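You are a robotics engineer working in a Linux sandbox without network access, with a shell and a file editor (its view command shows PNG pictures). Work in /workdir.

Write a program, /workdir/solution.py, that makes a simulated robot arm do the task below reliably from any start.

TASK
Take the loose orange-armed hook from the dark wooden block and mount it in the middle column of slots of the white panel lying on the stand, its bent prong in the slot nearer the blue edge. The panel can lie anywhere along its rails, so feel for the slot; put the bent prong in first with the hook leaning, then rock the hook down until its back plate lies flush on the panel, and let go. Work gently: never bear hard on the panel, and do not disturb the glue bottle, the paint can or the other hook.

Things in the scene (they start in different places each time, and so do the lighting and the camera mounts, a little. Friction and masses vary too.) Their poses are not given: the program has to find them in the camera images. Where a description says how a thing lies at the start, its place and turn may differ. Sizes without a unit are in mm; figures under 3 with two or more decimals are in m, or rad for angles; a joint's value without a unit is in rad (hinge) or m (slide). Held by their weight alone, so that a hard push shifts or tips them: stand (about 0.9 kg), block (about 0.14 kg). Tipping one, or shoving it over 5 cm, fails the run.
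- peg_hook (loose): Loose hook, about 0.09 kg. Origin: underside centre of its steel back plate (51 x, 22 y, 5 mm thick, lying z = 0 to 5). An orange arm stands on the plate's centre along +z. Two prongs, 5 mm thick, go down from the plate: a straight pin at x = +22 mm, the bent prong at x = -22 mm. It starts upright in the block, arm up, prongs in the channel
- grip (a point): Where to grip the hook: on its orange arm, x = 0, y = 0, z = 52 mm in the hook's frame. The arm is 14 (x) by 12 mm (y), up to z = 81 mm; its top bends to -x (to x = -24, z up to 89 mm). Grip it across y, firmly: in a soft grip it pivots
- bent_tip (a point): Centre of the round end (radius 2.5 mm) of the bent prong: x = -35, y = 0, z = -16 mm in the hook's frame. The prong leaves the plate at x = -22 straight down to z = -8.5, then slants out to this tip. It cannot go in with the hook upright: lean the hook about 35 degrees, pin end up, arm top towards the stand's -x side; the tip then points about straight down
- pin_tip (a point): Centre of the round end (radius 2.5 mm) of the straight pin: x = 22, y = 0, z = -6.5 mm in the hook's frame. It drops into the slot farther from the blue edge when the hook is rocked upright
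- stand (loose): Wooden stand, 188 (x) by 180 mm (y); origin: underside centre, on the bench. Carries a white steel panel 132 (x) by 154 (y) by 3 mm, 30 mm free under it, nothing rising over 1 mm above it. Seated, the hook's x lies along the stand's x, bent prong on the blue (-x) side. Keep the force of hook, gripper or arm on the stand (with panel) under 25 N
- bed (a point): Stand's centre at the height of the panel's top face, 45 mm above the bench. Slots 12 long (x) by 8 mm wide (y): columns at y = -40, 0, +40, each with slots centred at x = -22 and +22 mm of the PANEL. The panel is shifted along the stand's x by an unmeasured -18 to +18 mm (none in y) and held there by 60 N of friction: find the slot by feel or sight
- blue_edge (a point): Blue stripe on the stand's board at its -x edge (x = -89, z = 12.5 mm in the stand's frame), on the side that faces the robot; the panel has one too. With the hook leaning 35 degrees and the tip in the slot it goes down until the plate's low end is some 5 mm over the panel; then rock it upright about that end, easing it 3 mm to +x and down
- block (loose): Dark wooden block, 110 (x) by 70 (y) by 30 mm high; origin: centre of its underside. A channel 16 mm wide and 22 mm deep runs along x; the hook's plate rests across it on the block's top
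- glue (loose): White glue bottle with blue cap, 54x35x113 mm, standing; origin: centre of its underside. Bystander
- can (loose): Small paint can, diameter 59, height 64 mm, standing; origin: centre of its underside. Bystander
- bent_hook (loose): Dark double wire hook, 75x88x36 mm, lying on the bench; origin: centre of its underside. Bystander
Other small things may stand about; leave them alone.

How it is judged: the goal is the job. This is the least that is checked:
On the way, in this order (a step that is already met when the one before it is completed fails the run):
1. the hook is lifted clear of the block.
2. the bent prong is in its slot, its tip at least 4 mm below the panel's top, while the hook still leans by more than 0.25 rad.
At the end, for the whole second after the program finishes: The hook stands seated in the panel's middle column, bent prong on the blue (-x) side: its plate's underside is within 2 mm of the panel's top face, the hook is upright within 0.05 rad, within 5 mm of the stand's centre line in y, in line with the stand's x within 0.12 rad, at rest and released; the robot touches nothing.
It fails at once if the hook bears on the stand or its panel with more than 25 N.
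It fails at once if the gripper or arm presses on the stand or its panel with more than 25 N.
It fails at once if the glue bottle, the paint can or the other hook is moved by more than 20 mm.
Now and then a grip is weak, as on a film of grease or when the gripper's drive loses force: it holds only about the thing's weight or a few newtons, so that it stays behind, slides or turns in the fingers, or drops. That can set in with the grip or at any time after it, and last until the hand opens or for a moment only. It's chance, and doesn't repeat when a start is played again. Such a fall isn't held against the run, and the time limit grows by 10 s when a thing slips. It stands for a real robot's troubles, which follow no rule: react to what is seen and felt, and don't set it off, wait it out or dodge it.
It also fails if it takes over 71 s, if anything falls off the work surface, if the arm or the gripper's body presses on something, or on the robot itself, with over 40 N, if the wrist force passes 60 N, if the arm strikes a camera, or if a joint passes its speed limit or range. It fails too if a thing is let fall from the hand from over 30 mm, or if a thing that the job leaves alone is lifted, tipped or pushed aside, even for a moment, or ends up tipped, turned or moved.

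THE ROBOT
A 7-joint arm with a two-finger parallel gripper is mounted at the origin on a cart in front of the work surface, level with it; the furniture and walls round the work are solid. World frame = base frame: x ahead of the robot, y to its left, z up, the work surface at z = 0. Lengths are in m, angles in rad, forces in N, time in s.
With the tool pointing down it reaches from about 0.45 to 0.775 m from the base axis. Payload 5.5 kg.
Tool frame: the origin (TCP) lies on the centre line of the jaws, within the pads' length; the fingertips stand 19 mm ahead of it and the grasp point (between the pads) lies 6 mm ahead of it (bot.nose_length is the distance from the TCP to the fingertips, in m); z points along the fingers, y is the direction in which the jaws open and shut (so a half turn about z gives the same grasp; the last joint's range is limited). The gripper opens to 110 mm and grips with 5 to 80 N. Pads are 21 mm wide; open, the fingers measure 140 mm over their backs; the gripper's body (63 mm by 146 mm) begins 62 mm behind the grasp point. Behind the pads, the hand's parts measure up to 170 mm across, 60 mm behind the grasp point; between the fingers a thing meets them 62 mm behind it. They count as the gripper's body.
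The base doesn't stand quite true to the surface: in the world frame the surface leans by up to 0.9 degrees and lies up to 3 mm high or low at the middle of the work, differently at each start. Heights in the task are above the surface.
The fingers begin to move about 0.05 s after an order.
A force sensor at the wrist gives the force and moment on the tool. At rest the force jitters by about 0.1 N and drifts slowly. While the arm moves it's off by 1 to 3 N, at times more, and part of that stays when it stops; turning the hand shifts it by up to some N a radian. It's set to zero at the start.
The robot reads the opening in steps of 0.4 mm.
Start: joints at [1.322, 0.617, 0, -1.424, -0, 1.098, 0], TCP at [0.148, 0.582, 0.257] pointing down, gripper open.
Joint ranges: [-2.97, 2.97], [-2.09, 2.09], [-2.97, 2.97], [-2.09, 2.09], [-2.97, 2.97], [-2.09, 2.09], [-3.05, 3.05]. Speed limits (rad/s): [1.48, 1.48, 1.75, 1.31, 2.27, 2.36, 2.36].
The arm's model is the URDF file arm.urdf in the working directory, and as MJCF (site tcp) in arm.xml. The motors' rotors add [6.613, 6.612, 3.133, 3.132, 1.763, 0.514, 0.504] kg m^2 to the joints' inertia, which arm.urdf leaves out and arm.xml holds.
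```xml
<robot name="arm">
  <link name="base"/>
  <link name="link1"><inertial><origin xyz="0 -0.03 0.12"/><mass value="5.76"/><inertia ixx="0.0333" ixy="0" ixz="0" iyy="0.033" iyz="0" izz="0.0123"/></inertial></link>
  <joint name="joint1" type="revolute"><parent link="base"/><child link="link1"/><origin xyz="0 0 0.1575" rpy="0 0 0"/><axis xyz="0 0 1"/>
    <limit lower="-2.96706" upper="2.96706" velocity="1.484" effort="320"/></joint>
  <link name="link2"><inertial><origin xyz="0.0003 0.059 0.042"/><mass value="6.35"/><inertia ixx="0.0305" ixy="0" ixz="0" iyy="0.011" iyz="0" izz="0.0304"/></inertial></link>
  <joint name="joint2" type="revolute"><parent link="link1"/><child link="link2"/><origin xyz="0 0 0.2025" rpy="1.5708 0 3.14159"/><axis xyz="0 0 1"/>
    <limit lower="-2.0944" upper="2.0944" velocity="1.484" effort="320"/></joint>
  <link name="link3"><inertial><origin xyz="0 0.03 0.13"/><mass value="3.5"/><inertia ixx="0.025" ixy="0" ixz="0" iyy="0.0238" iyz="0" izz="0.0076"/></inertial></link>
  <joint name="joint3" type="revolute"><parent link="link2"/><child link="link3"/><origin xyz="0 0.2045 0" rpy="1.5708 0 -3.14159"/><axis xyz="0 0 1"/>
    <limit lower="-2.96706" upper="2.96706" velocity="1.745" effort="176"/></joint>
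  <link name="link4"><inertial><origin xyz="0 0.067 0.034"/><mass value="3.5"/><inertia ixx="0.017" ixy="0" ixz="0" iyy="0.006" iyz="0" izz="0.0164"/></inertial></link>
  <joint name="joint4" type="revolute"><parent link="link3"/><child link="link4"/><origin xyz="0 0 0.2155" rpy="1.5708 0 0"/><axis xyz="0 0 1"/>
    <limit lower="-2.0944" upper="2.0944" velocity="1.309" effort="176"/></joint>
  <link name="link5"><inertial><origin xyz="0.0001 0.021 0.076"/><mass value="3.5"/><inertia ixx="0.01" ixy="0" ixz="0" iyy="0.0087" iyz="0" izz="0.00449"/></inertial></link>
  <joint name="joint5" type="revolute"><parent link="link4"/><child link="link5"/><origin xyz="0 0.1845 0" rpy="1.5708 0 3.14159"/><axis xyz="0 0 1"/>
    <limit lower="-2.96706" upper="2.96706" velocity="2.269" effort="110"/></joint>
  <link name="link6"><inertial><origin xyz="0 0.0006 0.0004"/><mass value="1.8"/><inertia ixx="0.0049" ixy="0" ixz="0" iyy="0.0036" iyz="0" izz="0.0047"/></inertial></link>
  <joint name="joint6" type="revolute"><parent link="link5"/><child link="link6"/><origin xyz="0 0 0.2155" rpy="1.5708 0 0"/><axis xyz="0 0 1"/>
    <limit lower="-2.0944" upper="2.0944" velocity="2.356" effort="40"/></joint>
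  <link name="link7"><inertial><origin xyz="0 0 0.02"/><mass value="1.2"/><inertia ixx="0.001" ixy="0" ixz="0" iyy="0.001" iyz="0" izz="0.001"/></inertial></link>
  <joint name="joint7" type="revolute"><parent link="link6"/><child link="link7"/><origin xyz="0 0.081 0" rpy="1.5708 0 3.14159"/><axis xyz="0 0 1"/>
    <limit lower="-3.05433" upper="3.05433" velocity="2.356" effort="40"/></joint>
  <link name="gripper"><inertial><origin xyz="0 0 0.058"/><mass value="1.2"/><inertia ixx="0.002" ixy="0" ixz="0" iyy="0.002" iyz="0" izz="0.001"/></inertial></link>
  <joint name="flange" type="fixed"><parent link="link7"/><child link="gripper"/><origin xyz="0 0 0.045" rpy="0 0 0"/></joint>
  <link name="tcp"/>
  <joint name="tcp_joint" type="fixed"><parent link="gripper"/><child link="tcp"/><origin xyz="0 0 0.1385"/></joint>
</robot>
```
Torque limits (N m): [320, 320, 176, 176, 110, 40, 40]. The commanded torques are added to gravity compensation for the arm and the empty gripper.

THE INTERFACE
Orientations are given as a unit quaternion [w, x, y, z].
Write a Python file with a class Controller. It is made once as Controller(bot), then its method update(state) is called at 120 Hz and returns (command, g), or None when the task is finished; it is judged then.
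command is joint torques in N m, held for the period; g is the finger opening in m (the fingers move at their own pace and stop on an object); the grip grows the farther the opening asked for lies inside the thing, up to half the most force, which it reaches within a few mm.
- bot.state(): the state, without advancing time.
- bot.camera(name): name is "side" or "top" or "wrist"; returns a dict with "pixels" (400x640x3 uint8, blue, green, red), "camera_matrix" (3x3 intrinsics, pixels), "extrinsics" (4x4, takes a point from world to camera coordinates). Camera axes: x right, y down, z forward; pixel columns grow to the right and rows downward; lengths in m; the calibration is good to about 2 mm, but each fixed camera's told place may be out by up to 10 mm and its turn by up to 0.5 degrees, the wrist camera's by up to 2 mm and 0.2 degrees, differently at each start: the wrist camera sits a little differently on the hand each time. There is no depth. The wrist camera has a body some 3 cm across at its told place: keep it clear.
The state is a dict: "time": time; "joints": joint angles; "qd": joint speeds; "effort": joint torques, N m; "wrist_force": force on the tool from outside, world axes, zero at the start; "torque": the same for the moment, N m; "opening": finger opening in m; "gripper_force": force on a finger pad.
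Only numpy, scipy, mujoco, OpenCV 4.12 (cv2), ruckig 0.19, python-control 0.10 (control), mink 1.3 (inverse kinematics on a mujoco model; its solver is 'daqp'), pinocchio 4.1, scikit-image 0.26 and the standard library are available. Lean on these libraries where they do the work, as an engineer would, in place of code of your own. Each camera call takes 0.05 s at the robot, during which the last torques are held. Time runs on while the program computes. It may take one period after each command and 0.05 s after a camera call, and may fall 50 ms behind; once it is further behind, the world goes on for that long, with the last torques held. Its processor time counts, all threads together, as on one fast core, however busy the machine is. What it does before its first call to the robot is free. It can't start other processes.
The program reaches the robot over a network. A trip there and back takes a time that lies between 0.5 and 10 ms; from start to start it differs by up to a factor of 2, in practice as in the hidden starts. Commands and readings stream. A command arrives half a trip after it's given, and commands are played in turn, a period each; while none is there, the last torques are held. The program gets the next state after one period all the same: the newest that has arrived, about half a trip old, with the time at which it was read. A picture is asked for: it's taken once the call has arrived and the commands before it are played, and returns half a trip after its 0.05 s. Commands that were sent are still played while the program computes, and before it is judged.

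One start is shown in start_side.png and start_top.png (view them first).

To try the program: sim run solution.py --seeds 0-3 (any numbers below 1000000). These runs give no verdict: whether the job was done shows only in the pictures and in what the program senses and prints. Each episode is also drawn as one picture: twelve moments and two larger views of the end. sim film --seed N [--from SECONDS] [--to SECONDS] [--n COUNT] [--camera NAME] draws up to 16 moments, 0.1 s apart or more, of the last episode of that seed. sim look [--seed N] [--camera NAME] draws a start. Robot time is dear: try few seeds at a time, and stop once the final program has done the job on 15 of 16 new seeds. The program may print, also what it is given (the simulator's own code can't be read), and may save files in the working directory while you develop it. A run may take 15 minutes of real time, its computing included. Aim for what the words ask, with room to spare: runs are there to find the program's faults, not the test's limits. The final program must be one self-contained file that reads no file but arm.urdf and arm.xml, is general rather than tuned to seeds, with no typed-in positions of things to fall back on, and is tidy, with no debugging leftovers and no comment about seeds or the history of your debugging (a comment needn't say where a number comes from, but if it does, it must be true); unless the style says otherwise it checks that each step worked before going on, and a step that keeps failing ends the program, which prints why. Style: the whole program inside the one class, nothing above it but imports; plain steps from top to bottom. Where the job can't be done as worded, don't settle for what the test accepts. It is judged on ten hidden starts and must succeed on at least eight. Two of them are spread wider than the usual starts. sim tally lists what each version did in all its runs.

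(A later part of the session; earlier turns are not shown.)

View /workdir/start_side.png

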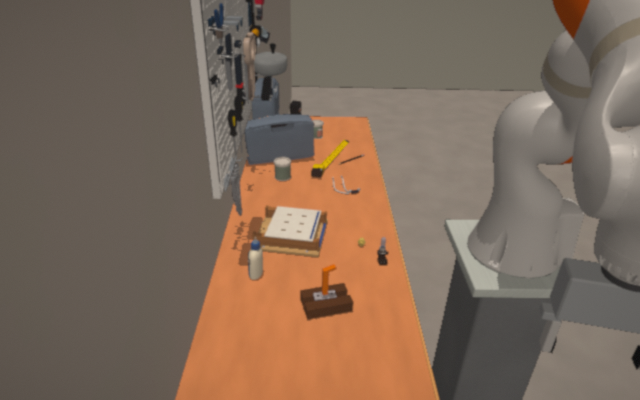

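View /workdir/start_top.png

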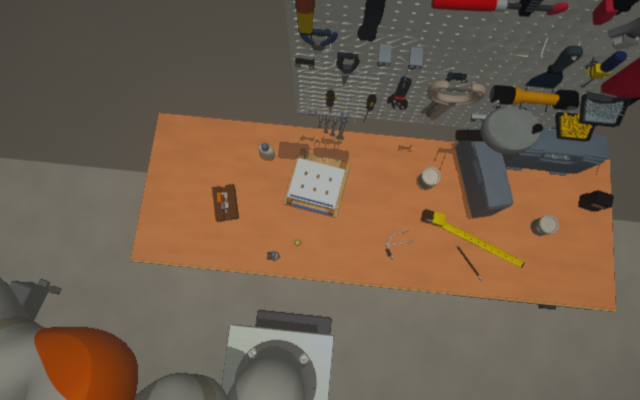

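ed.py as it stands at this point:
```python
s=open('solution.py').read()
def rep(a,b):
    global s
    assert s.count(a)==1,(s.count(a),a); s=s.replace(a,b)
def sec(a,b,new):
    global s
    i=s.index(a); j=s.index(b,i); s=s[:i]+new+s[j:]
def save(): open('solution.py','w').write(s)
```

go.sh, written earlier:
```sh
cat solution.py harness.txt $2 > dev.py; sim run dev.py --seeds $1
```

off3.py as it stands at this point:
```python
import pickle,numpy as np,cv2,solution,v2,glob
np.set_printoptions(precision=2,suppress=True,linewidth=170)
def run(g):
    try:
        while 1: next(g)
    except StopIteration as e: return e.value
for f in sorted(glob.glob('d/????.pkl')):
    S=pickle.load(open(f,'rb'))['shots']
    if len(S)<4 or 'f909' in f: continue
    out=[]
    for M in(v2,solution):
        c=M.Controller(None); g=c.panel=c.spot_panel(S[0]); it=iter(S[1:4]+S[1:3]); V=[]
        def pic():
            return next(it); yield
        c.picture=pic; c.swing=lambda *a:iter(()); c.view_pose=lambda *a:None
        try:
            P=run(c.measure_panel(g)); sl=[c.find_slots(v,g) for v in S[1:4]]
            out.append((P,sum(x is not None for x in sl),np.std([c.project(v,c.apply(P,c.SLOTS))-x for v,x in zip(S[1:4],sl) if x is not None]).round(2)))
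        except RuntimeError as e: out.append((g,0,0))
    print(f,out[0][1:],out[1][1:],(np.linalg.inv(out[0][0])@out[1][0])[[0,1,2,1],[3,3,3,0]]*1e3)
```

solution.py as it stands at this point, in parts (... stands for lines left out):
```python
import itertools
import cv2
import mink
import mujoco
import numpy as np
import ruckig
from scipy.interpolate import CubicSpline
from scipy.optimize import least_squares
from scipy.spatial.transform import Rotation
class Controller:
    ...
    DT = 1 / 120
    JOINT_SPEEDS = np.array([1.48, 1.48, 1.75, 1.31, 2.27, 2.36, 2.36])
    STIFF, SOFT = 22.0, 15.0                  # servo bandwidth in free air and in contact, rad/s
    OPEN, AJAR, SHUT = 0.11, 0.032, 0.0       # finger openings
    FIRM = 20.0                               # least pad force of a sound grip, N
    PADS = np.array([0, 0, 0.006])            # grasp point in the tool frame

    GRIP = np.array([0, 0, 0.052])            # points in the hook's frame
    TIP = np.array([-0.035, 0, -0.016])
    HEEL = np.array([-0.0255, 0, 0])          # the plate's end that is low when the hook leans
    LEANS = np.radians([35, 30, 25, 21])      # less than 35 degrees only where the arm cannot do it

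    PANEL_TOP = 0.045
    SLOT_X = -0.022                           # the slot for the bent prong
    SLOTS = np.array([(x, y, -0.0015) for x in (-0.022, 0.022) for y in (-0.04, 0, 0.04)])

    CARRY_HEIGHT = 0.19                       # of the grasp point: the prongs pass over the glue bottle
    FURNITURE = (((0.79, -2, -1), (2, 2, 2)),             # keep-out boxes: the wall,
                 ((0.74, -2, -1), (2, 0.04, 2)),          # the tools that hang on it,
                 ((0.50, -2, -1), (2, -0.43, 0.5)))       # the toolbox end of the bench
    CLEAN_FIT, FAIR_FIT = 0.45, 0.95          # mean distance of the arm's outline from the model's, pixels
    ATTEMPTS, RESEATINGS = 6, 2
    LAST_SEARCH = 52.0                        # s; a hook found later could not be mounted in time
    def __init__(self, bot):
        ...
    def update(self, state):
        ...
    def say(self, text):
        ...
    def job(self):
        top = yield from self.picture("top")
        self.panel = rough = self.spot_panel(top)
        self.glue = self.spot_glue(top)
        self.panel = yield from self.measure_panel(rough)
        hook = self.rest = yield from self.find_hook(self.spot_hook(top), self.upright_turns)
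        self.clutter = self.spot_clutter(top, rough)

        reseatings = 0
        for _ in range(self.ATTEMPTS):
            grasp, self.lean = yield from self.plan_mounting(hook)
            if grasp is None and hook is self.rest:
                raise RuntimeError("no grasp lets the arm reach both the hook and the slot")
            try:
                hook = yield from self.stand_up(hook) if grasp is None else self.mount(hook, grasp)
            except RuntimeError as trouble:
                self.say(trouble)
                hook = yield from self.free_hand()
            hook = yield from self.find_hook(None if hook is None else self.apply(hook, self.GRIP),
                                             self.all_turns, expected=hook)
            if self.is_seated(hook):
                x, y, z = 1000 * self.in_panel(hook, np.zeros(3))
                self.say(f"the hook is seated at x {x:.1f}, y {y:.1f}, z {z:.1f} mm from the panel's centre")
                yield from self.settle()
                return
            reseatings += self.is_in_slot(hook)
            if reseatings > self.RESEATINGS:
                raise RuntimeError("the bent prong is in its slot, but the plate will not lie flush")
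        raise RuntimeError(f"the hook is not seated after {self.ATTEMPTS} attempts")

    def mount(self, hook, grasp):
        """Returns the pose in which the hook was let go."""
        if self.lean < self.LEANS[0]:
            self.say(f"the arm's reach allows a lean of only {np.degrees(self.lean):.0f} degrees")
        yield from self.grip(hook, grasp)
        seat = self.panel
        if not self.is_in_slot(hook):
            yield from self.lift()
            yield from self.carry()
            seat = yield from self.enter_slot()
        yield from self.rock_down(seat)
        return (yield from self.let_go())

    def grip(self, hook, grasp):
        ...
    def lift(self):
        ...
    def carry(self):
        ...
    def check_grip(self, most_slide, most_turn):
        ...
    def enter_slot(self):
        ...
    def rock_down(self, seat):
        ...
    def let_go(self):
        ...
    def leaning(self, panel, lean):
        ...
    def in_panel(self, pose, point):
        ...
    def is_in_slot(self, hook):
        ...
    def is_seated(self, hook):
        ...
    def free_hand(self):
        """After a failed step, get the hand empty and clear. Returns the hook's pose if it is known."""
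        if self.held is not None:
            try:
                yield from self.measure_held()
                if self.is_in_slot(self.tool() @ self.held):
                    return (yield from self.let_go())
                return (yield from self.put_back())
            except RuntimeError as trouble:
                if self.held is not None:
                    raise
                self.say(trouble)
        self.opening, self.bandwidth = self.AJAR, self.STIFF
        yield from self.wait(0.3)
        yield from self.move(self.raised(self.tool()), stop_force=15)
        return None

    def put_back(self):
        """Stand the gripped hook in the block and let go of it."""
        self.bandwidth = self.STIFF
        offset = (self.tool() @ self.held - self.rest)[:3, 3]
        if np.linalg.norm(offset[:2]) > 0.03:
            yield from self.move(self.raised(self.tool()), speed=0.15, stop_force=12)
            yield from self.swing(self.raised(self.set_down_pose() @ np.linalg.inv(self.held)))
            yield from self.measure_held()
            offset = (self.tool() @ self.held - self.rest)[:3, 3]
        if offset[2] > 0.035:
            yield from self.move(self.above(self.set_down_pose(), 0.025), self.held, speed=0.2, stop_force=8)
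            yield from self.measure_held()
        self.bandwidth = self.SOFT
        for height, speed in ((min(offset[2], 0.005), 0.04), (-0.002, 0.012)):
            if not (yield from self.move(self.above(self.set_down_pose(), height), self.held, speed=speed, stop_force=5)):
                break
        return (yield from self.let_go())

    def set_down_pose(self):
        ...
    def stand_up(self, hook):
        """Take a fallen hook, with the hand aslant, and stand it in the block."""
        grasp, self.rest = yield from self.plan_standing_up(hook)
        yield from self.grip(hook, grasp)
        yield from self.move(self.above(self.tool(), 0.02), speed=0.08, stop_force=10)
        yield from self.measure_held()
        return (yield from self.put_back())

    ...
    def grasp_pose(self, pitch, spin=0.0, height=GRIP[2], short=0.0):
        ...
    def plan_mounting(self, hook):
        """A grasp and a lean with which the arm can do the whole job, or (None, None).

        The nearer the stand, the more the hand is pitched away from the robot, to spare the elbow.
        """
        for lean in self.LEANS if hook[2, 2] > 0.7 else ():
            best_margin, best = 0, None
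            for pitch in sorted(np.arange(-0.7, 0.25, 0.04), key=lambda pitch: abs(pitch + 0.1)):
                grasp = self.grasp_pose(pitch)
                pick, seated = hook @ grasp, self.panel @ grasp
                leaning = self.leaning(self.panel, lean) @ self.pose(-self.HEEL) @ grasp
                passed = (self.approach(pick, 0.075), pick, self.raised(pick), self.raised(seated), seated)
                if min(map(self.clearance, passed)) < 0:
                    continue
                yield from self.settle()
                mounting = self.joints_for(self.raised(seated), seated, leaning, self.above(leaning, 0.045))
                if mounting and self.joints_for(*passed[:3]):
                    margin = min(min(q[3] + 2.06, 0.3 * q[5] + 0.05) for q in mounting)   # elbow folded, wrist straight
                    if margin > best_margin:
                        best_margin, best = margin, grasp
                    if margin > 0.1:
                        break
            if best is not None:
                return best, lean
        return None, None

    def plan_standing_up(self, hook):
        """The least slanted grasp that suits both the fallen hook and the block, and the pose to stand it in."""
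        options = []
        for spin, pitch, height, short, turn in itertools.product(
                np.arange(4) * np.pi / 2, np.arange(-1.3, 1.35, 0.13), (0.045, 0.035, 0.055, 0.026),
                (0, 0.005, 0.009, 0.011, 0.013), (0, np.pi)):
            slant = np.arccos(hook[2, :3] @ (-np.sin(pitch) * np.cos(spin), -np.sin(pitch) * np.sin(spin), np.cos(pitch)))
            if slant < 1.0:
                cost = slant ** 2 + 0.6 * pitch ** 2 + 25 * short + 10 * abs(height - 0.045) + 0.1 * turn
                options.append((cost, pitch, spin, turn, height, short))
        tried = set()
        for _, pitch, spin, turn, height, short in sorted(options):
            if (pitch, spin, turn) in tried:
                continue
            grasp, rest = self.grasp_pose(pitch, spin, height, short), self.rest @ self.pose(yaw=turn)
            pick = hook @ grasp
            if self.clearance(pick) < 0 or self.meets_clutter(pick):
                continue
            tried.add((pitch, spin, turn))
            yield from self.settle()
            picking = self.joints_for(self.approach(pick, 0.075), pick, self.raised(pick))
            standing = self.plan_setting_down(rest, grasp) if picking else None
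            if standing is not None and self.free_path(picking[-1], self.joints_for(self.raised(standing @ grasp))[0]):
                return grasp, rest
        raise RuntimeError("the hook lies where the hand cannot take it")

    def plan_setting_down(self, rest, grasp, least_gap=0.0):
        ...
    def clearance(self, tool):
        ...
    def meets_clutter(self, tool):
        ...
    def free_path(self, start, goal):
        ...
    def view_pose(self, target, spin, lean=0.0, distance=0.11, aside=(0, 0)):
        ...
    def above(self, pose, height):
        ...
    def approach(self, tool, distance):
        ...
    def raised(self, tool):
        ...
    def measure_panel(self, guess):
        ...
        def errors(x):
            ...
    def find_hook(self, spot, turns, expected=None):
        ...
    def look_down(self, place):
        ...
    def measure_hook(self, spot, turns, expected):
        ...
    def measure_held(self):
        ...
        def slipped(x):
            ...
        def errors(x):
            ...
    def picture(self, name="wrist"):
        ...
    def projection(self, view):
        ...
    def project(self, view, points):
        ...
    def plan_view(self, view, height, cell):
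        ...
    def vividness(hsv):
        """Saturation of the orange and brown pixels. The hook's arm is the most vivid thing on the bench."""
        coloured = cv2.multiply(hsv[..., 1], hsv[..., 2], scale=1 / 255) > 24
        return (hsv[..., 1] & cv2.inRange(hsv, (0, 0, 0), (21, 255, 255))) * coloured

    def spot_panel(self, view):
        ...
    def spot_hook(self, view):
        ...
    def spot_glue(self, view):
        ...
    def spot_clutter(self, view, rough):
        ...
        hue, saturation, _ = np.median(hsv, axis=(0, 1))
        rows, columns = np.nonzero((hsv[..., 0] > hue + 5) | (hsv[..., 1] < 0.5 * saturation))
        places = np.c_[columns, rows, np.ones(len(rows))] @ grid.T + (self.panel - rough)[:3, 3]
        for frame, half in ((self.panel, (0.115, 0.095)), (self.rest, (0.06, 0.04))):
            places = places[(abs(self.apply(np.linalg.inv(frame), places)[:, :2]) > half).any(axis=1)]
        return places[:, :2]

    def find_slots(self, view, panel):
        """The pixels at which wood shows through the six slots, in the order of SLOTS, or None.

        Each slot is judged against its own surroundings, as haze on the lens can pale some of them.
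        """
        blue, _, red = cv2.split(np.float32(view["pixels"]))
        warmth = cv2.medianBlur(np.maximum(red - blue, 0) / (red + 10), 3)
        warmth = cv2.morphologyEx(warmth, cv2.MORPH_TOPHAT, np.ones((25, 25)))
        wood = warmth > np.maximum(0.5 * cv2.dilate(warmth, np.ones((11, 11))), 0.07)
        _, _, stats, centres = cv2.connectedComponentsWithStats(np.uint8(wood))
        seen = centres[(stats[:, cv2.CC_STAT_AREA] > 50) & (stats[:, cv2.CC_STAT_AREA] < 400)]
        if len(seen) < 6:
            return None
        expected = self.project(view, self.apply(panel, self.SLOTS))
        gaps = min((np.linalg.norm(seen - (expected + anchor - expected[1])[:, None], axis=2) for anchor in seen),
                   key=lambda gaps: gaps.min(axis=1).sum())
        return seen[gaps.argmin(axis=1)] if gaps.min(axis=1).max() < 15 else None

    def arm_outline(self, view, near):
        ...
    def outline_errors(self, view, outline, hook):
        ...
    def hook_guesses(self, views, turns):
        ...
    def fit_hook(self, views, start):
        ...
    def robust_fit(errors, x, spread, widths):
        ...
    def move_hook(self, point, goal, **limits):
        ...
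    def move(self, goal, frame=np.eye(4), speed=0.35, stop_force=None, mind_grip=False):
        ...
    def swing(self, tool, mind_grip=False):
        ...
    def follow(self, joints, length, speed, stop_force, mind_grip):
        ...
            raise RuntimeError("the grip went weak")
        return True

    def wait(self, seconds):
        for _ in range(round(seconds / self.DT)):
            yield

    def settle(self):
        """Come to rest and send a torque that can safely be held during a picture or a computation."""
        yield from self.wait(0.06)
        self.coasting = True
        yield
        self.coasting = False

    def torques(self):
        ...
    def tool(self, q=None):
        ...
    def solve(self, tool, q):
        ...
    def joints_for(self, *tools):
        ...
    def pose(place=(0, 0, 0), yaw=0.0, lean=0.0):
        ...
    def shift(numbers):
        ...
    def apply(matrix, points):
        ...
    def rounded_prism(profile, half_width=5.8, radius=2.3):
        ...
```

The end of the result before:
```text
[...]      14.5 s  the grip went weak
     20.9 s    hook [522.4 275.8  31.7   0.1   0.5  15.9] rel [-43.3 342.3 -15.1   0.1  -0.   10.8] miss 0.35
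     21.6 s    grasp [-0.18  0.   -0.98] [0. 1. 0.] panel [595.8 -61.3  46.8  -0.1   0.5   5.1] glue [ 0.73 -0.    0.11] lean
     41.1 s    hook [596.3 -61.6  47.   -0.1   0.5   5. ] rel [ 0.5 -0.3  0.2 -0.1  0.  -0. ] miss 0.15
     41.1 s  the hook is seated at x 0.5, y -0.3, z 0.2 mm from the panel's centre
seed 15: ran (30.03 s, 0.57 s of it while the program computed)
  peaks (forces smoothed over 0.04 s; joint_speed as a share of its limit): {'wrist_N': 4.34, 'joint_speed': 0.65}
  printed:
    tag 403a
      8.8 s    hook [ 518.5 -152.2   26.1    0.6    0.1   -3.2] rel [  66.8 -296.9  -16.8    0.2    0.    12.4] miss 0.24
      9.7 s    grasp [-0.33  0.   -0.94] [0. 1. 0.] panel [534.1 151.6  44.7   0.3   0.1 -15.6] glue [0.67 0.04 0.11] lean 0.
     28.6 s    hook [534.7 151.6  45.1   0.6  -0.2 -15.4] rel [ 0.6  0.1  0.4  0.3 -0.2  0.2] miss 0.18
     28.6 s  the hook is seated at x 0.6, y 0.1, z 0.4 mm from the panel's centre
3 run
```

```bash
cd /workdir; sed -i 's/cv2.inRange(hsv, (0, 0, 0), (21, 255, 255))/cv2.inRange(hsv, (3, 0, 0), (21, 255, 255))/' solution.py; md5sum solution.py; sim run solution.py --seeds 400-407 | grep -v -e drawn -e printed | sed 's/(forces smoothed.*limit)//'
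```

```text
44ff5bd4a7c26075fdbad9497b3dc19c  solution.py
seed 400: ran (41.93 s, 0.71 s of it while the program computed)
  peaks : {'wrist_N': 6.0, 'joint_speed': 0.65}
     14.5 s  the grip went weak
     40.4 s  the hook is seated at x 1.1, y -0.0, z 0.2 mm from the panel's centre
seed 401: ran (33.19 s, 0.57 s of it while the program computed)
  peaks : {'wrist_N': 4.86, 'joint_speed': 0.65}
     31.8 s  the hook is seated at x 0.6, y -0.0, z -0.1 mm from the panel's centre
seed 402: ran (49.78 s, 0.62 s of it while the program computed)
  peaks : {'wrist_N': 3.42, 'joint_speed': 0.66}
     17.9 s  the grip went weak
     48.3 s  the hook is seated at x 0.2, y 0.2, z 0.2 mm from the panel's centre
seed 403: ran (30.67 s, 0.57 s of it while the program computed)
  peaks : {'wrist_N': 5.1, 'joint_speed': 0.65}
     10.5 s  the arm's reach allows a lean of only 30 degrees
     29.3 s  the hook is seated at x 0.6, y 0.2, z 0.2 mm from the panel's centre
seed 404: ran (44.39 s, 0.55 s of it while the program computed)
  peaks : {'wrist_N': 7.45, 'joint_speed': 0.65}
     16.2 s  the grip went weak
     43.0 s  the hook is seated at x 1.1, y 0.2, z 0.5 mm from the panel's centre
seed 405: ran (35.37 s, 0.97 s of it while the program computed)
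  peaks : {'wrist_N': 4.17, 'joint_speed': 0.65}
     17.5 s  the hook is felt in the fingers but is seen poorly
     19.4 s  the hook is felt in the fingers but is seen poorly
     23.0 s  the hook is felt in the fingers but is seen poorly
     33.8 s  the hook is seated at x 0.7, y -0.1, z 0.3 mm from the panel's centre
seed 406: ran (30.57 s, 0.57 s of it while the program computed)
  peaks : {'wrist_N': 4.27, 'joint_speed': 0.65}
     11.2 s  the arm's reach allows a lean of only 25 degrees
     29.1 s  the hook is seated at x 0.5, y -0.0, z -0.0 mm from the panel's centre
seed 407: ran (13.12 s, 0.54 s of it while the program computed)
  peaks : {'wrist_N': 2.78, 'joint_speed': 0.65}
     11.8 s  giving up: no grasp lets the arm reach both the hook and the slot
8 run
```

```bash
cd /workdir; sh go.sh 407 | grep -v drawn; cp $(ls -t pics/film_*_407.png | head -1) f.png
```

View /workdir/f.png

```text
seed 407: ran (13.17 s, 0.58 s of it while the program computed)
  peaks (forces smoothed over 0.04 s; joint_speed as a share of its limit): {'wrist_N': 2.77, 'joint_speed': 0.65}
  printed:
    tag 2dc5
      9.4 s    hook [638.8  73.   28.6  -0.5  -0.3  17.2] rel [183.3 240.1 -15.1  -0.4  -0.1  14.2] miss 0.28
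     11.9 s  giving up: no grasp lets the arm reach both the hook and the slot
1 run
```

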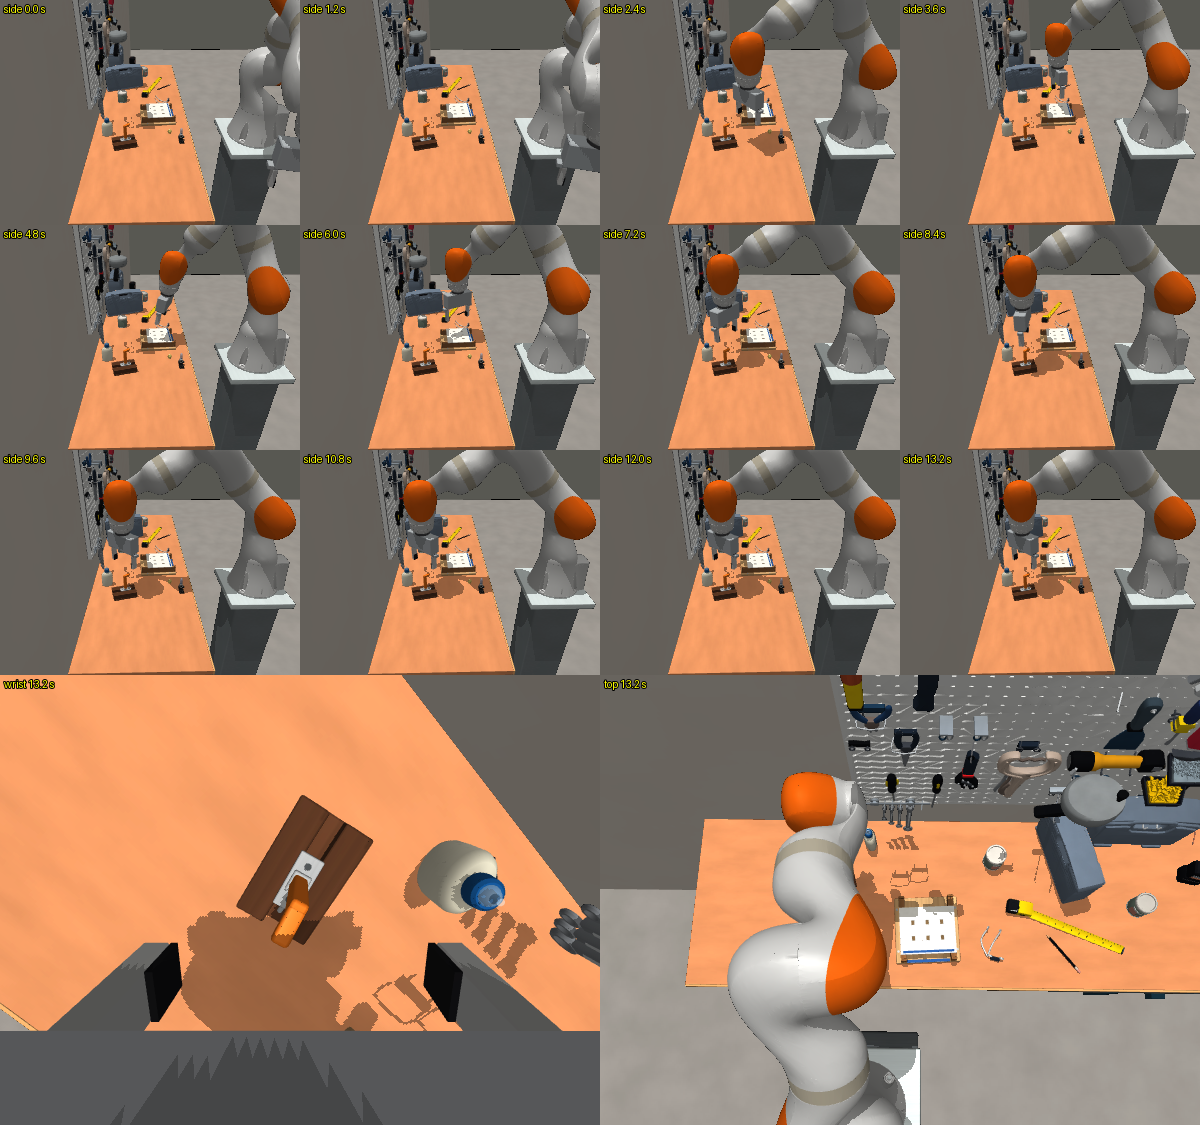

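```bash
cd /workdir; cp solution.py v3.py; python - <<'E'
from ed import *
rep("np.radians([35, 30, 25, 21])","np.radians([35, 30, 25])    ")
sec("            grasp, self.lean = yield from self.plan_mounting(hook)","            except RuntimeError as trouble:",'''            step = yield from self.choose_step(hook)
            try:
                hook = yield from step
''')
rep("    def mount(self, hook, grasp):",'''    def choose_step(self, hook):
        """Mount the hook if one grasp will do; else first bring it into a pose from which one will."""
        grasp, self.lean = yield from self.plan_mounting(hook)
        if grasp is not None:
            return self.mount(hook, grasp)
        if hook[2, 2] < 0.9 or np.linalg.norm((hook - self.rest)[:3, 3]) > 0.02:
            return self.stand_up(hook)
        if (yield from self.plan_mounting(hook @ self.pose(yaw=np.pi)))[0] is None:
            raise RuntimeError("no grasp lets the arm reach both the hook and the slot")
        return self.turn_round(hook)

    def turn_round(self, hook):
        """Reverse the hook in the block, so that the pitched hand can take it from the side away from the wall."""
        self.say("turning the hook round in the block for a better grasp")
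        grasp, rest = yield from self.plan_standing_up(hook, (np.pi,))
        yield from self.grip(hook, grasp)
        yield from self.lift()
        self.rest = rest
        return (yield from self.put_back())

    def mount(self, hook, grasp):''')
rep("self.plan_standing_up(hook)","self.plan_standing_up(hook, (0, np.pi))")
rep("def plan_standing_up(self, hook):","def plan_standing_up(self, hook, turns):")
rep("(0, 0.005, 0.009, 0.011, 0.013), (0, np.pi)):","(0, 0.005, 0.009, 0.011, 0.013), turns):")
rep("            if slant < 1.0:","            under_bend = abs(np.sin(spin)) > 0.5 and abs(pitch) < 0.75      # a finger would meet the arm's bent top\n            if slant < 1.0 and not under_bend:")
rep("suits both the fallen hook and the block","suits both the hook's place and the block")
rep('''        offset = (self.tool() @ self.held - self.rest)[:3, 3]
        if np.linalg.norm(offset[:2]) > 0.03:
            yield from self.move(self.raised(self.tool()), speed=0.15, stop_force=12)''','''        hook = self.tool() @ self.held
        offset = (hook - self.rest)[:3, 3]
        if np.linalg.norm(offset[:2]) > 0.03 or hook[:3, 0] @ self.rest[:3, 0] < 0.5:
            yield from self.move(self.raised(self.tool()), speed=0.15, stop_force=12)''')
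rep("                yield from self.settle()\n                mounting","                yield from self.settle(0.02)\n                mounting")
rep("def settle(self):","def settle(self, seconds=0.06):")
rep("self.wait(0.06)","self.wait(seconds)")
save()
E
cat > mc2.py <<'E'
import numpy as np,solution,collections
np.set_printoptions(precision=2,suppress=True,linewidth=170)
def run(g):
    try:
        while 1: next(g)
    except StopIteration as e: return e.value
c=solution.Controller(None); rng=np.random.default_rng(1); R=collections.Counter()
for i in range(150):
    sg=rng.choice([-1,1]); r=rng.uniform(.48,.58); b=sg*rng.uniform(.2,.55)
    c.panel=c.pose((r*np.cos(b),r*np.sin(b),.045),rng.uniform(-.35,.35)); h=c.rest=c.pose((rng.uniform(.55,.67),-sg*rng.uniform(.06,.26),.03),rng.uniform(-.45,.45)); c.glue=None; c.clutter=np.zeros((0,2))
    g,l=run(c.plan_mounting(h))
    if g is not None: R[round(np.degrees(l))]+=1; continue
    try:
        g1,r=run(c.plan_standing_up(h,(np.pi,))); c.rest=r; g2,l=run(c.plan_mounting(r))
        if g2 is None: raise RuntimeError('nomount')
        J=lambda T:c.joints_for(T)[0]; V=lambda s:J(c.view_pose(c.apply(r,c.GRIP),s))
        ok=[bool(c.free_path(*z)) for z in((V(.7),J(c.approach(h@g1,.075))),(J(c.raised(c.plan_setting_down(r,g1)@g1)),V(-.7)),(V(.7),J(c.approach(r@g2,.075))),(J(c.raised(r@g2)),J(c.raised(c.panel@g2))))]
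        R[('turn',round(np.degrees(l)),str(ok))]+=1
    except RuntimeError as e: R[str(e)]+=1; print(e,c.panel[:2,3],h[:2,3],h[:2,0])
print(R)
E
python mc2.py; sh go.sh 407,102,108 | grep -v drawn | cut -c1-125
```

```text
Counter({35: 56, ('turn', 35, '[True, True, True, True]'): 43, 25: 27, 30: 24})
seed 407: ran (51.82 s, 0.88 s of it while the program computed)
  peaks (forces smoothed over 0.04 s; joint_speed as a share of its limit): {'wrist_N': 7.62, 'joint_speed': 0.65}
  printed:
    tag 2dc5
      9.5 s    hook [638.7  73.1  28.6  -0.4  -0.3  16.8] rel [183.4 240.1 -14.8  -0.3  -0.1  13.8] miss 0.26
     10.7 s  turning the hook round in the block for a better grasp
     10.7 s    grasp [ 0.  0. -1.] [0. 1. 0.] panel [ 468.1 -176.2   43.5   -0.1   -0.2    3. ] glue [ 0.73 -0.01  0.11] lean
     27.5 s    hook [ 638.7   73.1   28.6    0.    -0.6 -163. ] rel [ 183.4  240.1  -14.9   -0.2   -0.4 -166. ] miss 0.23
     28.1 s    grasp [-0.58  0.   -0.81] [0. 1. 0.] panel [ 468.1 -176.2   43.5   -0.1   -0.2    3. ] glue [ 0.73 -0.01  0.11
     50.3 s    hook [ 467.9 -176.3   43.5   -0.4   -0.3    2.4] rel [-0.1 -0.2 -0.  -0.3 -0.1 -0.6] miss 0.13
     50.3 s  the hook is seated at x -0.1, y -0.2, z -0.0 mm from the panel's centre
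seed 102: ran (50.43 s, 0.71 s of it while the program computed)
  peaks (forces smoothed over 0.04 s; joint_speed as a share of its limit): {'wrist_N': 6.82, 'joint_speed': 0.65}
  printed:
    tag d2f9
      8.8 s    hook [ 654.1 -102.1   28.     0.4   -0.1   12.7] rel [ 210.9 -268.3  -16.     0.1    0.1   24.7] miss 0.24
      9.5 s  turning the hook round in the block for a better grasp
      9.6 s    grasp [-0.  0. -1.] [-0. -1.  0.] panel [503.7 204.1  45.3   0.3  -0.2 -12. ] glue [0.72 0.05 0.11] lean None
     27.5 s    hook [ 654.  -102.4   27.7   -0.1    0.3 -168. ] rel [ 210.8 -268.5  -16.3   -0.4   -0.1 -156. ] miss 0.15
     27.8 s    grasp [-0.37  0.   -0.93] [0. 1. 0.] panel [503.7 204.1  45.3   0.3  -0.2 -12. ] glue [0.72 0.05 0.11] lean 0.
     49.0 s    hook [503.9 204.1  45.5   0.4  -0.1 -11.7] rel [0.2 0.1 0.2 0.1 0.1 0.3] miss 0.16
     49.0 s  the hook is seated at x 0.2, y 0.1, z 0.2 mm from the panel's centre
seed 108: ran (49.19 s, 0.78 s of it while the program computed)
  peaks (forces smoothed over 0.04 s; joint_speed as a share of its limit): {'wrist_N': 6.59, 'joint_speed': 0.65}
  printed:
    tag 9f90
      9.0 s    hook [ 623.3 -232.1   32.4    0.2   -0.7   11.7] rel [ 145.2 -336.2  -14.8   -0.1   -0.1   16.9] miss 0.21
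     10.3 s  turning the hook round in the block for a better grasp
     10.3 s    grasp [ 0.  0. -1.] [0. 1. 0.] panel [508.8 115.7  47.9   0.3  -0.6  -5.2] glue [ 0.68 -0.02  0.11] lean None
     26.5 s    hook [ 623.2 -232.7   32.6    0.8    0.  -168. ] rel [ 145.2 -336.8  -14.6   -0.1   -0.3 -162.8] miss 0.26
     27.1 s    grasp [-0.51  0.   -0.86] [0. 1. 0.] panel [508.8 115.7  47.9   0.3  -0.6  -5.2] glue [ 0.68 -0.02  0.11] lean
     47.7 s    hook [508.8 115.6  48.2   0.3  -0.8  -4.6] rel [ 0.  -0.1  0.4 -0.  -0.2  0.6] miss 0.26
     47.7 s  the hook is seated at x 0.0, y -0.1, z 0.4 mm from the panel's centre
3 run
/workdir/solution.py:354: RuntimeWarning: invalid value encountered in arccos
  slant = np.arccos(hook[2, :3] @ (-np.sin(pitch) * np.cos(spin), -np.sin(pitch) * np.sin(spin), np.cos(pitch)))
```

```bash
cd /workdir; python - <<'E'
from ed import *
sec("            slant = np.arccos(","            under_bend",'''            back = (-np.sin(pitch) * np.cos(spin), -np.sin(pitch) * np.sin(spin), np.cos(pitch))
            slant = np.arccos(np.clip(hook[2, :3] @ back, -1, 1))
''')
save()
E
cat > force.txt <<'E'
    forced=False
    def plan_mounting(s,hook):
        if not s.forced: s.forced=True; return None,None
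        return (yield from Base.plan_mounting(s,hook))
E
sh go.sh 221,5 force.txt | grep -v drawn | cut -c1-125
```

```text
seed 221: ran (56.9 s, 1.59 s of it while the program computed)
  peaks (forces smoothed over 0.04 s; joint_speed as a share of its limit): {'wrist_N': 3.86, 'joint_speed': 0.65}
  printed:
    tag 76a2
      9.2 s    hook [ 566.1 -299.8   27.2  -15.2    8.3   -9.9] rel [ -84.4 -531.6  -15.8  -14.6    8.6  -13.7] miss 0.19
      9.3 s  turning the hook round in the block for a better grasp
      9.4 s    grasp [ 0.13 -0.   -0.99] [-0. -1.  0.] panel [615.5 236.4  39.5  -0.3   0.2   3.8] glue [0.72 0.04 0.11] lean
     15.8 s  the hook is felt in the fingers but is seen poorly
     27.6 s    hook [ 583.3 -300.2   14.8   30.6  125.5  121.3] rel [ -67.2 -533.2  -28.1   34.   122.2  119.8] miss 0.30
     27.6 s  the hook lies where the hand cannot take it
     28.5 s  searching for the hook
     34.0 s    hook [ 583.8 -300.1   16.7   29.   127.3  118.7] rel [ -66.7 -533.1  -26.2   32.5  124.1  117.3] miss 0.32
     34.0 s  the hook lies where the hand cannot take it
     35.3 s  searching for the hook
     40.8 s    hook [ 583.5 -300.1   15.9   33.4  126.4  121.8] rel [ -67.  -533.1  -27.    36.8  123.1  120.4] miss 0.34
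     40.8 s  the hook lies where the hand cannot take it
     42.1 s  searching for the hook
     47.7 s    hook [ 583.5 -300.1   15.4   29.1  126.2  119.6] rel [ -67.  -533.1  -27.6   32.5  123.   118.1] miss 0.31
     47.7 s  the hook lies where the hand cannot take it
     48.9 s  searching for the hook
     54.5 s    hook [ 583.4 -300.1   15.2   33.1  126.   122.1] rel [ -67.1 -533.1  -27.7   36.5  122.6  120.6] miss 0.29
     54.5 s  the hook lies where the hand cannot take it
     55.6 s  giving up: the hook cannot be made out
seed 5: ran (49.6 s, 0.33 s of it while the program computed)
  peaks (forces smoothed over 0.04 s; joint_speed as a share of its limit): {'wrist_N': 7.76, 'joint_speed': 0.65}
  printed:
    tag 3e75
      8.7 s    hook [611.4 -69.2  28.6   0.8   0.3 -23.8] rel [ -51.8 -345.2  -14.8    0.     0.1  -32.1] miss 0.31
      8.8 s  turning the hook round in the block for a better grasp
      8.8 s    grasp [ 0.  0. -1.] [0. 1. 0.] panel [613.2 279.6  48.2   0.8  -0.1   8.2] glue [0.69 0.02 0.11] lean None
     26.7 s    hook [611.3 -68.9  28.8   0.7  -1.  156.1] rel [ -51.9 -344.9  -14.6    0.5    0.   147.9] miss 0.20
     26.8 s    grasp [-0.14  0.   -0.99] [0. 1. 0.] panel [613.2 279.6  48.2   0.8  -0.1   8.2] glue [0.69 0.02 0.11] lean 0.
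     48.1 s    hook [613.7 279.7  48.2   0.7  -0.1   8.5] rel [ 0.6 -0.   0.1 -0.1  0.   0.3] miss 0.14
     48.1 s  the hook is seated at x 0.6, y -0.0, z 0.1 mm from the panel's centre
2 run
```

```bash
cd /workdir; python - <<'E'
from ed import *
rep("    def find_slots(",'''    def find_block(self, view, hook):
        """The middle of the block's top, x along the channel: where its six straight edges show best near the hook."""
        x, y, _ = self.in_panel(hook, np.zeros(3))
        near = self.panel @ self.pose((x, y, -0.015))
        along = (np.linalg.inv(near) @ hook)[:2, 0]
        shade = np.log(np.float32(view["pixels"][..., 2]) + 10)
        grid = np.array([[0.001, 0, -0.125], [0, 0.001, -0.055], [0, 0, 0], [0, 0, 1]])
        sides, ends = np.zeros((2, 71, 111), np.float32)
        sides[[0, 27, 43, 70]], ends[:, [0, 110]] = 1, 1
        best_score, best = -1, None
        for yaw in np.arctan2(along[1], along[0]) + np.arange(-0.45, 0.46, 0.02):
            frame = near @ self.pose(yaw=yaw)
            image = cv2.warpPerspective(shade, self.projection(view) @ frame @ grid, (251, 111),
                                        flags=cv2.WARP_INVERSE_MAP | cv2.INTER_LINEAR)
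            scores = sum(cv2.matchTemplate(np.sqrt(np.minimum(abs(cv2.Sobel(image, -1, *axis)), 1.5)), edges, cv2.TM_CCORR)
                         for axis, edges in (((0, 1), sides), ((1, 0), ends)))
            _, score, _, (column, row) = cv2.minMaxLoc(scores)
            if score > best_score:
                best_score, best = score, frame @ self.pose((grid @ (column + 55, row + 35, 1))[:3])
        return best

    def find_slots(''')
save()
E
cat > off4.py <<'E'
import pickle,numpy as np,cv2,solution,glob,time
np.set_printoptions(precision=1,suppress=True,linewidth=170)
def run(g):
    try:
        while 1: next(g)
    except StopIteration as e: return e.value
o=[]
for f in sorted(glob.glob('d/????.pkl')):
    S=pickle.load(open(f,'rb'))['shots']
    if len(S)<6 or 'f909' in f or '53fd' in f: continue
    c=solution.Controller(None); g=c.panel=c.spot_panel(S[0]); it=iter(S[1:4])
    def pic():
        return next(it); yield
    c.picture=pic; c.swing=lambda *a:iter(()); c.view_pose=lambda *a:None; c.panel=run(c.measure_panel(g))
    V=[(v,c.arm_outline(v,c.spot_hook(S[0]))) for v in S[4:6]]; H=c.fit_hook(V,c.hook_guesses(V,c.upright_turns)[0])[1]
    t=time.time(); B=[c.find_block(v,H) for v in S[4:6]]; n=lambda T:np.r_[T[:3,3]*1e3,np.degrees(np.arctan2(T[1,0],T[0,0]))]
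    print(f,n(np.linalg.inv(B[1])@H),n(np.linalg.inv(B[1])@B[0]),round(time.time()-t,2))
    im=cv2.resize(S[5]['pixels'],None,fx=1.5,fy=1.5)
    for w in(.035,.008): cv2.polylines(im,[(c.project(S[5],c.apply(B[1],np.array([(-.055,-w,0),(.055,-w,0),(.055,w,0),(-.055,w,0)])))*1.5).round().astype('i4')],1,(0,255,0))
    o.append(im[150:430,320:640])
while len(o)%6:o.append(o[0]*0)
cv2.imwrite('m.png',np.vstack([np.hstack(o[k:k+6]) for k in range(0,len(o),6)]))
E
python off4.py
```

View /workdir/m.png

```text
d/1e4f.pkl [ 6.  -2.   1.1  0.6] [ 0. -2.  0.  0.] 1.38
d/277b.pkl [-12.    0.   -0.7  -0.6] [ 0.  0.  0. -0.] 1.3
d/2791.pkl [-8.  -1.   1.1 -0.6] [ 0. -1.  0. -0.] 1.37
d/2dc5.pkl [-7.   0.   0.2  2.9] [-0.   0.1  0.   1.1] 1.35
d/3295.pkl [-3.  -1.   0.2  0.6] [ 0. -1.  0.  0.] 1.31
d/3718.pkl [-5.  -0.  -0.3 -1.7] [ 0.  -0.9  0.   1.1] 1.39
d/3e75.pkl [ 39.   -6.    0.2 -14.3] [ 0.  0.  0. -0.] 1.27
d/403a.pkl [ 6.  -1.  -1.8  1.7] [ 0. -2. -0.  0.] 1.31
d/43d3.pkl [-11.   -1.   -0.4   1.7] [ 0.  -1.8  0.   1.1] 1.3
d/47f8.pkl [-5.  -1.  -0.8  0.6] [ 0. -2.  0.  0.] 1.3
d/76a2.pkl [52.  -5.  -0.8 -5.2] [0. 0. 0. 0.] 1.33
d/7a5d.pkl [-5.  -0.   0.9 -0.6] [1.  0.1 0.  1.1] 1.3
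d/8341.pkl [ 6.  -1.  -0.3 -0.6] [ 1.  -0.9  0.  -1.1] 1.29
d/8b63.pkl [ 4.  -1.  -0.1  0.6] [ 0. -1.  0. -0.] 1.29
d/9e3d.pkl [ 9.  -0.  -0.4 -0.6] [-1. -0.  0. -0.] 1.29
d/9f90.pkl [ 0.   0.   0.2 -2.9] [-1.   0.   0.  -1.1] 1.31
d/b5cf.pkl [ 1.   0.   1.  -1.7] [-1. -1.  0. -0.] 1.3
d/bf57.pkl [7.  0.  0.5 1.7] [-1.  0.  0. -0.] 1.3
d/cf86.pkl [-5.  -1.   0.1  0.6] [-0. -1.  0.  0.] 1.32
d/d2f9.pkl [ 1.  -1.  -1.   0.6] [-1.  -2.   0.   1.1] 1.32
d/db62.pkl [ 1.  -1.  -0.6  0.6] [ 0. -1.  0. -0.] 1.3
```

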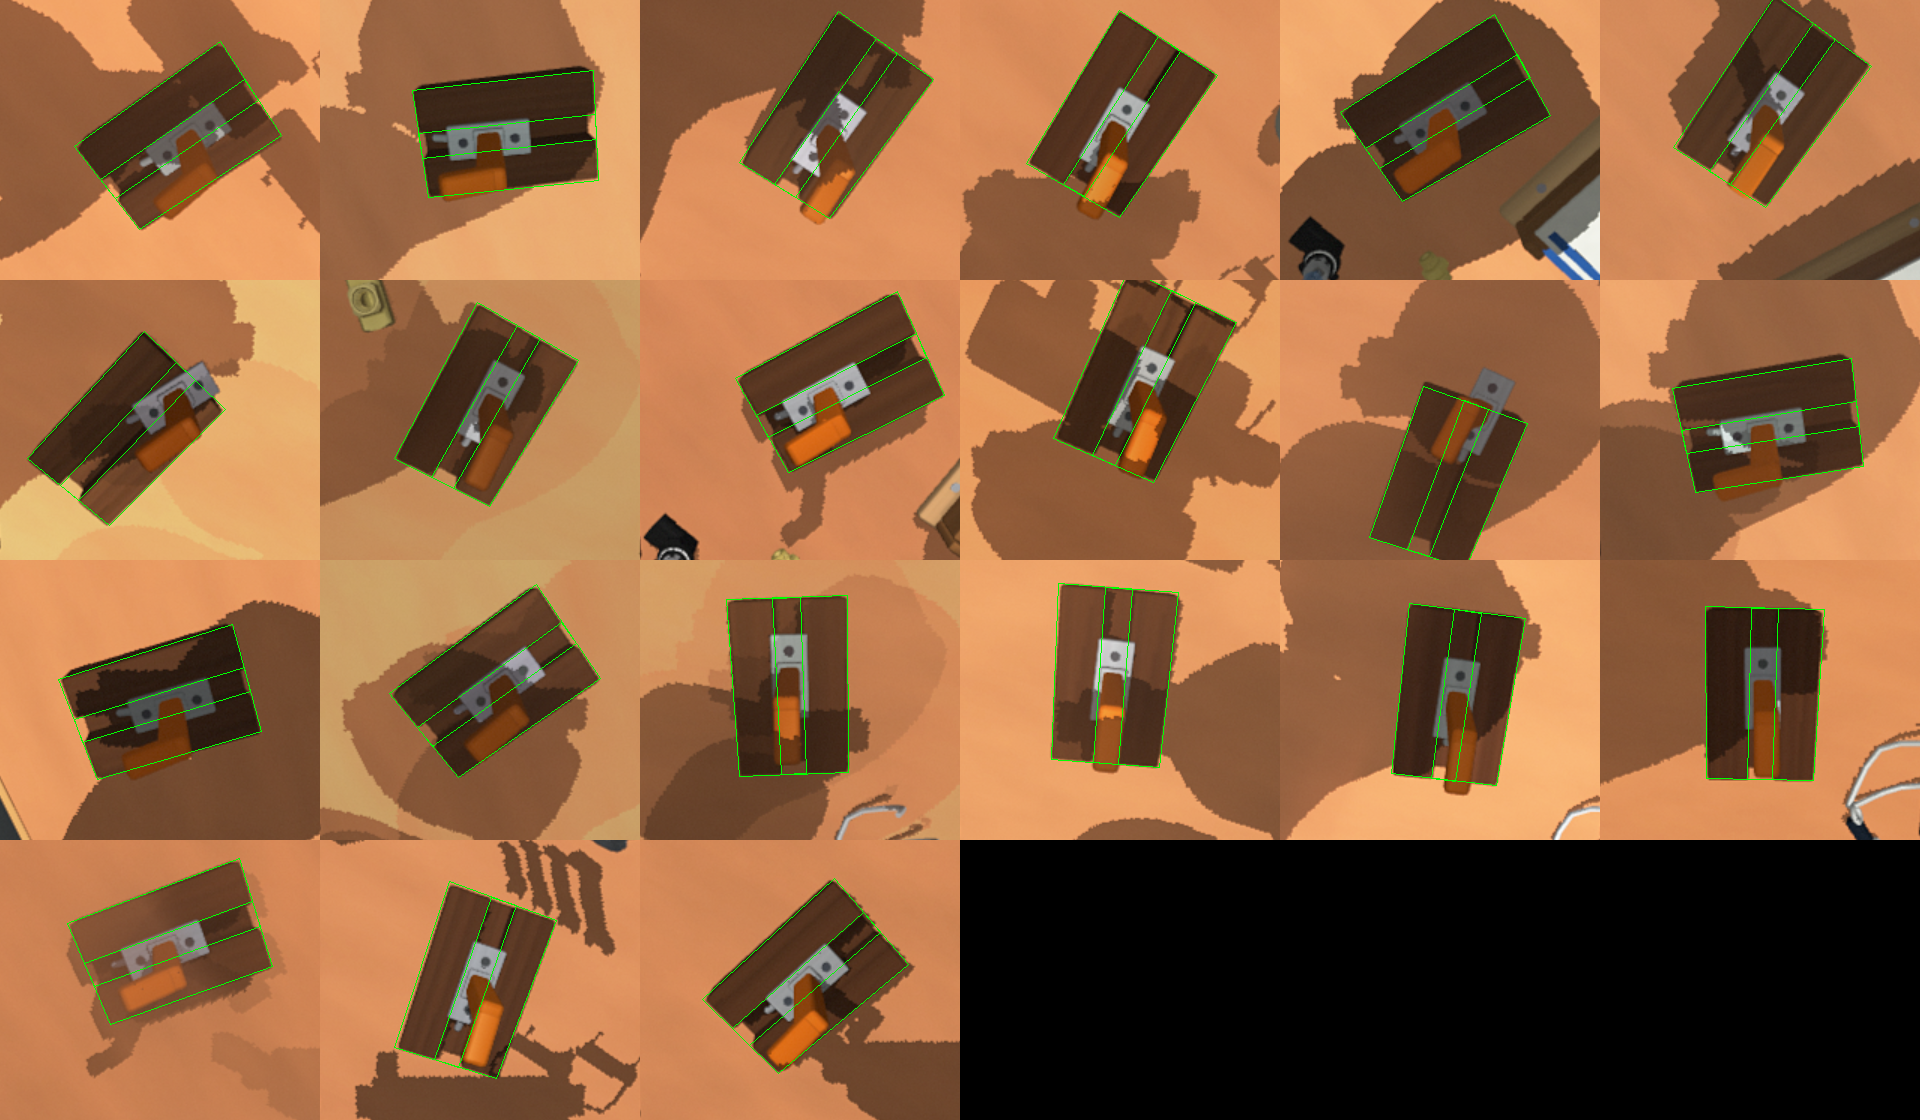

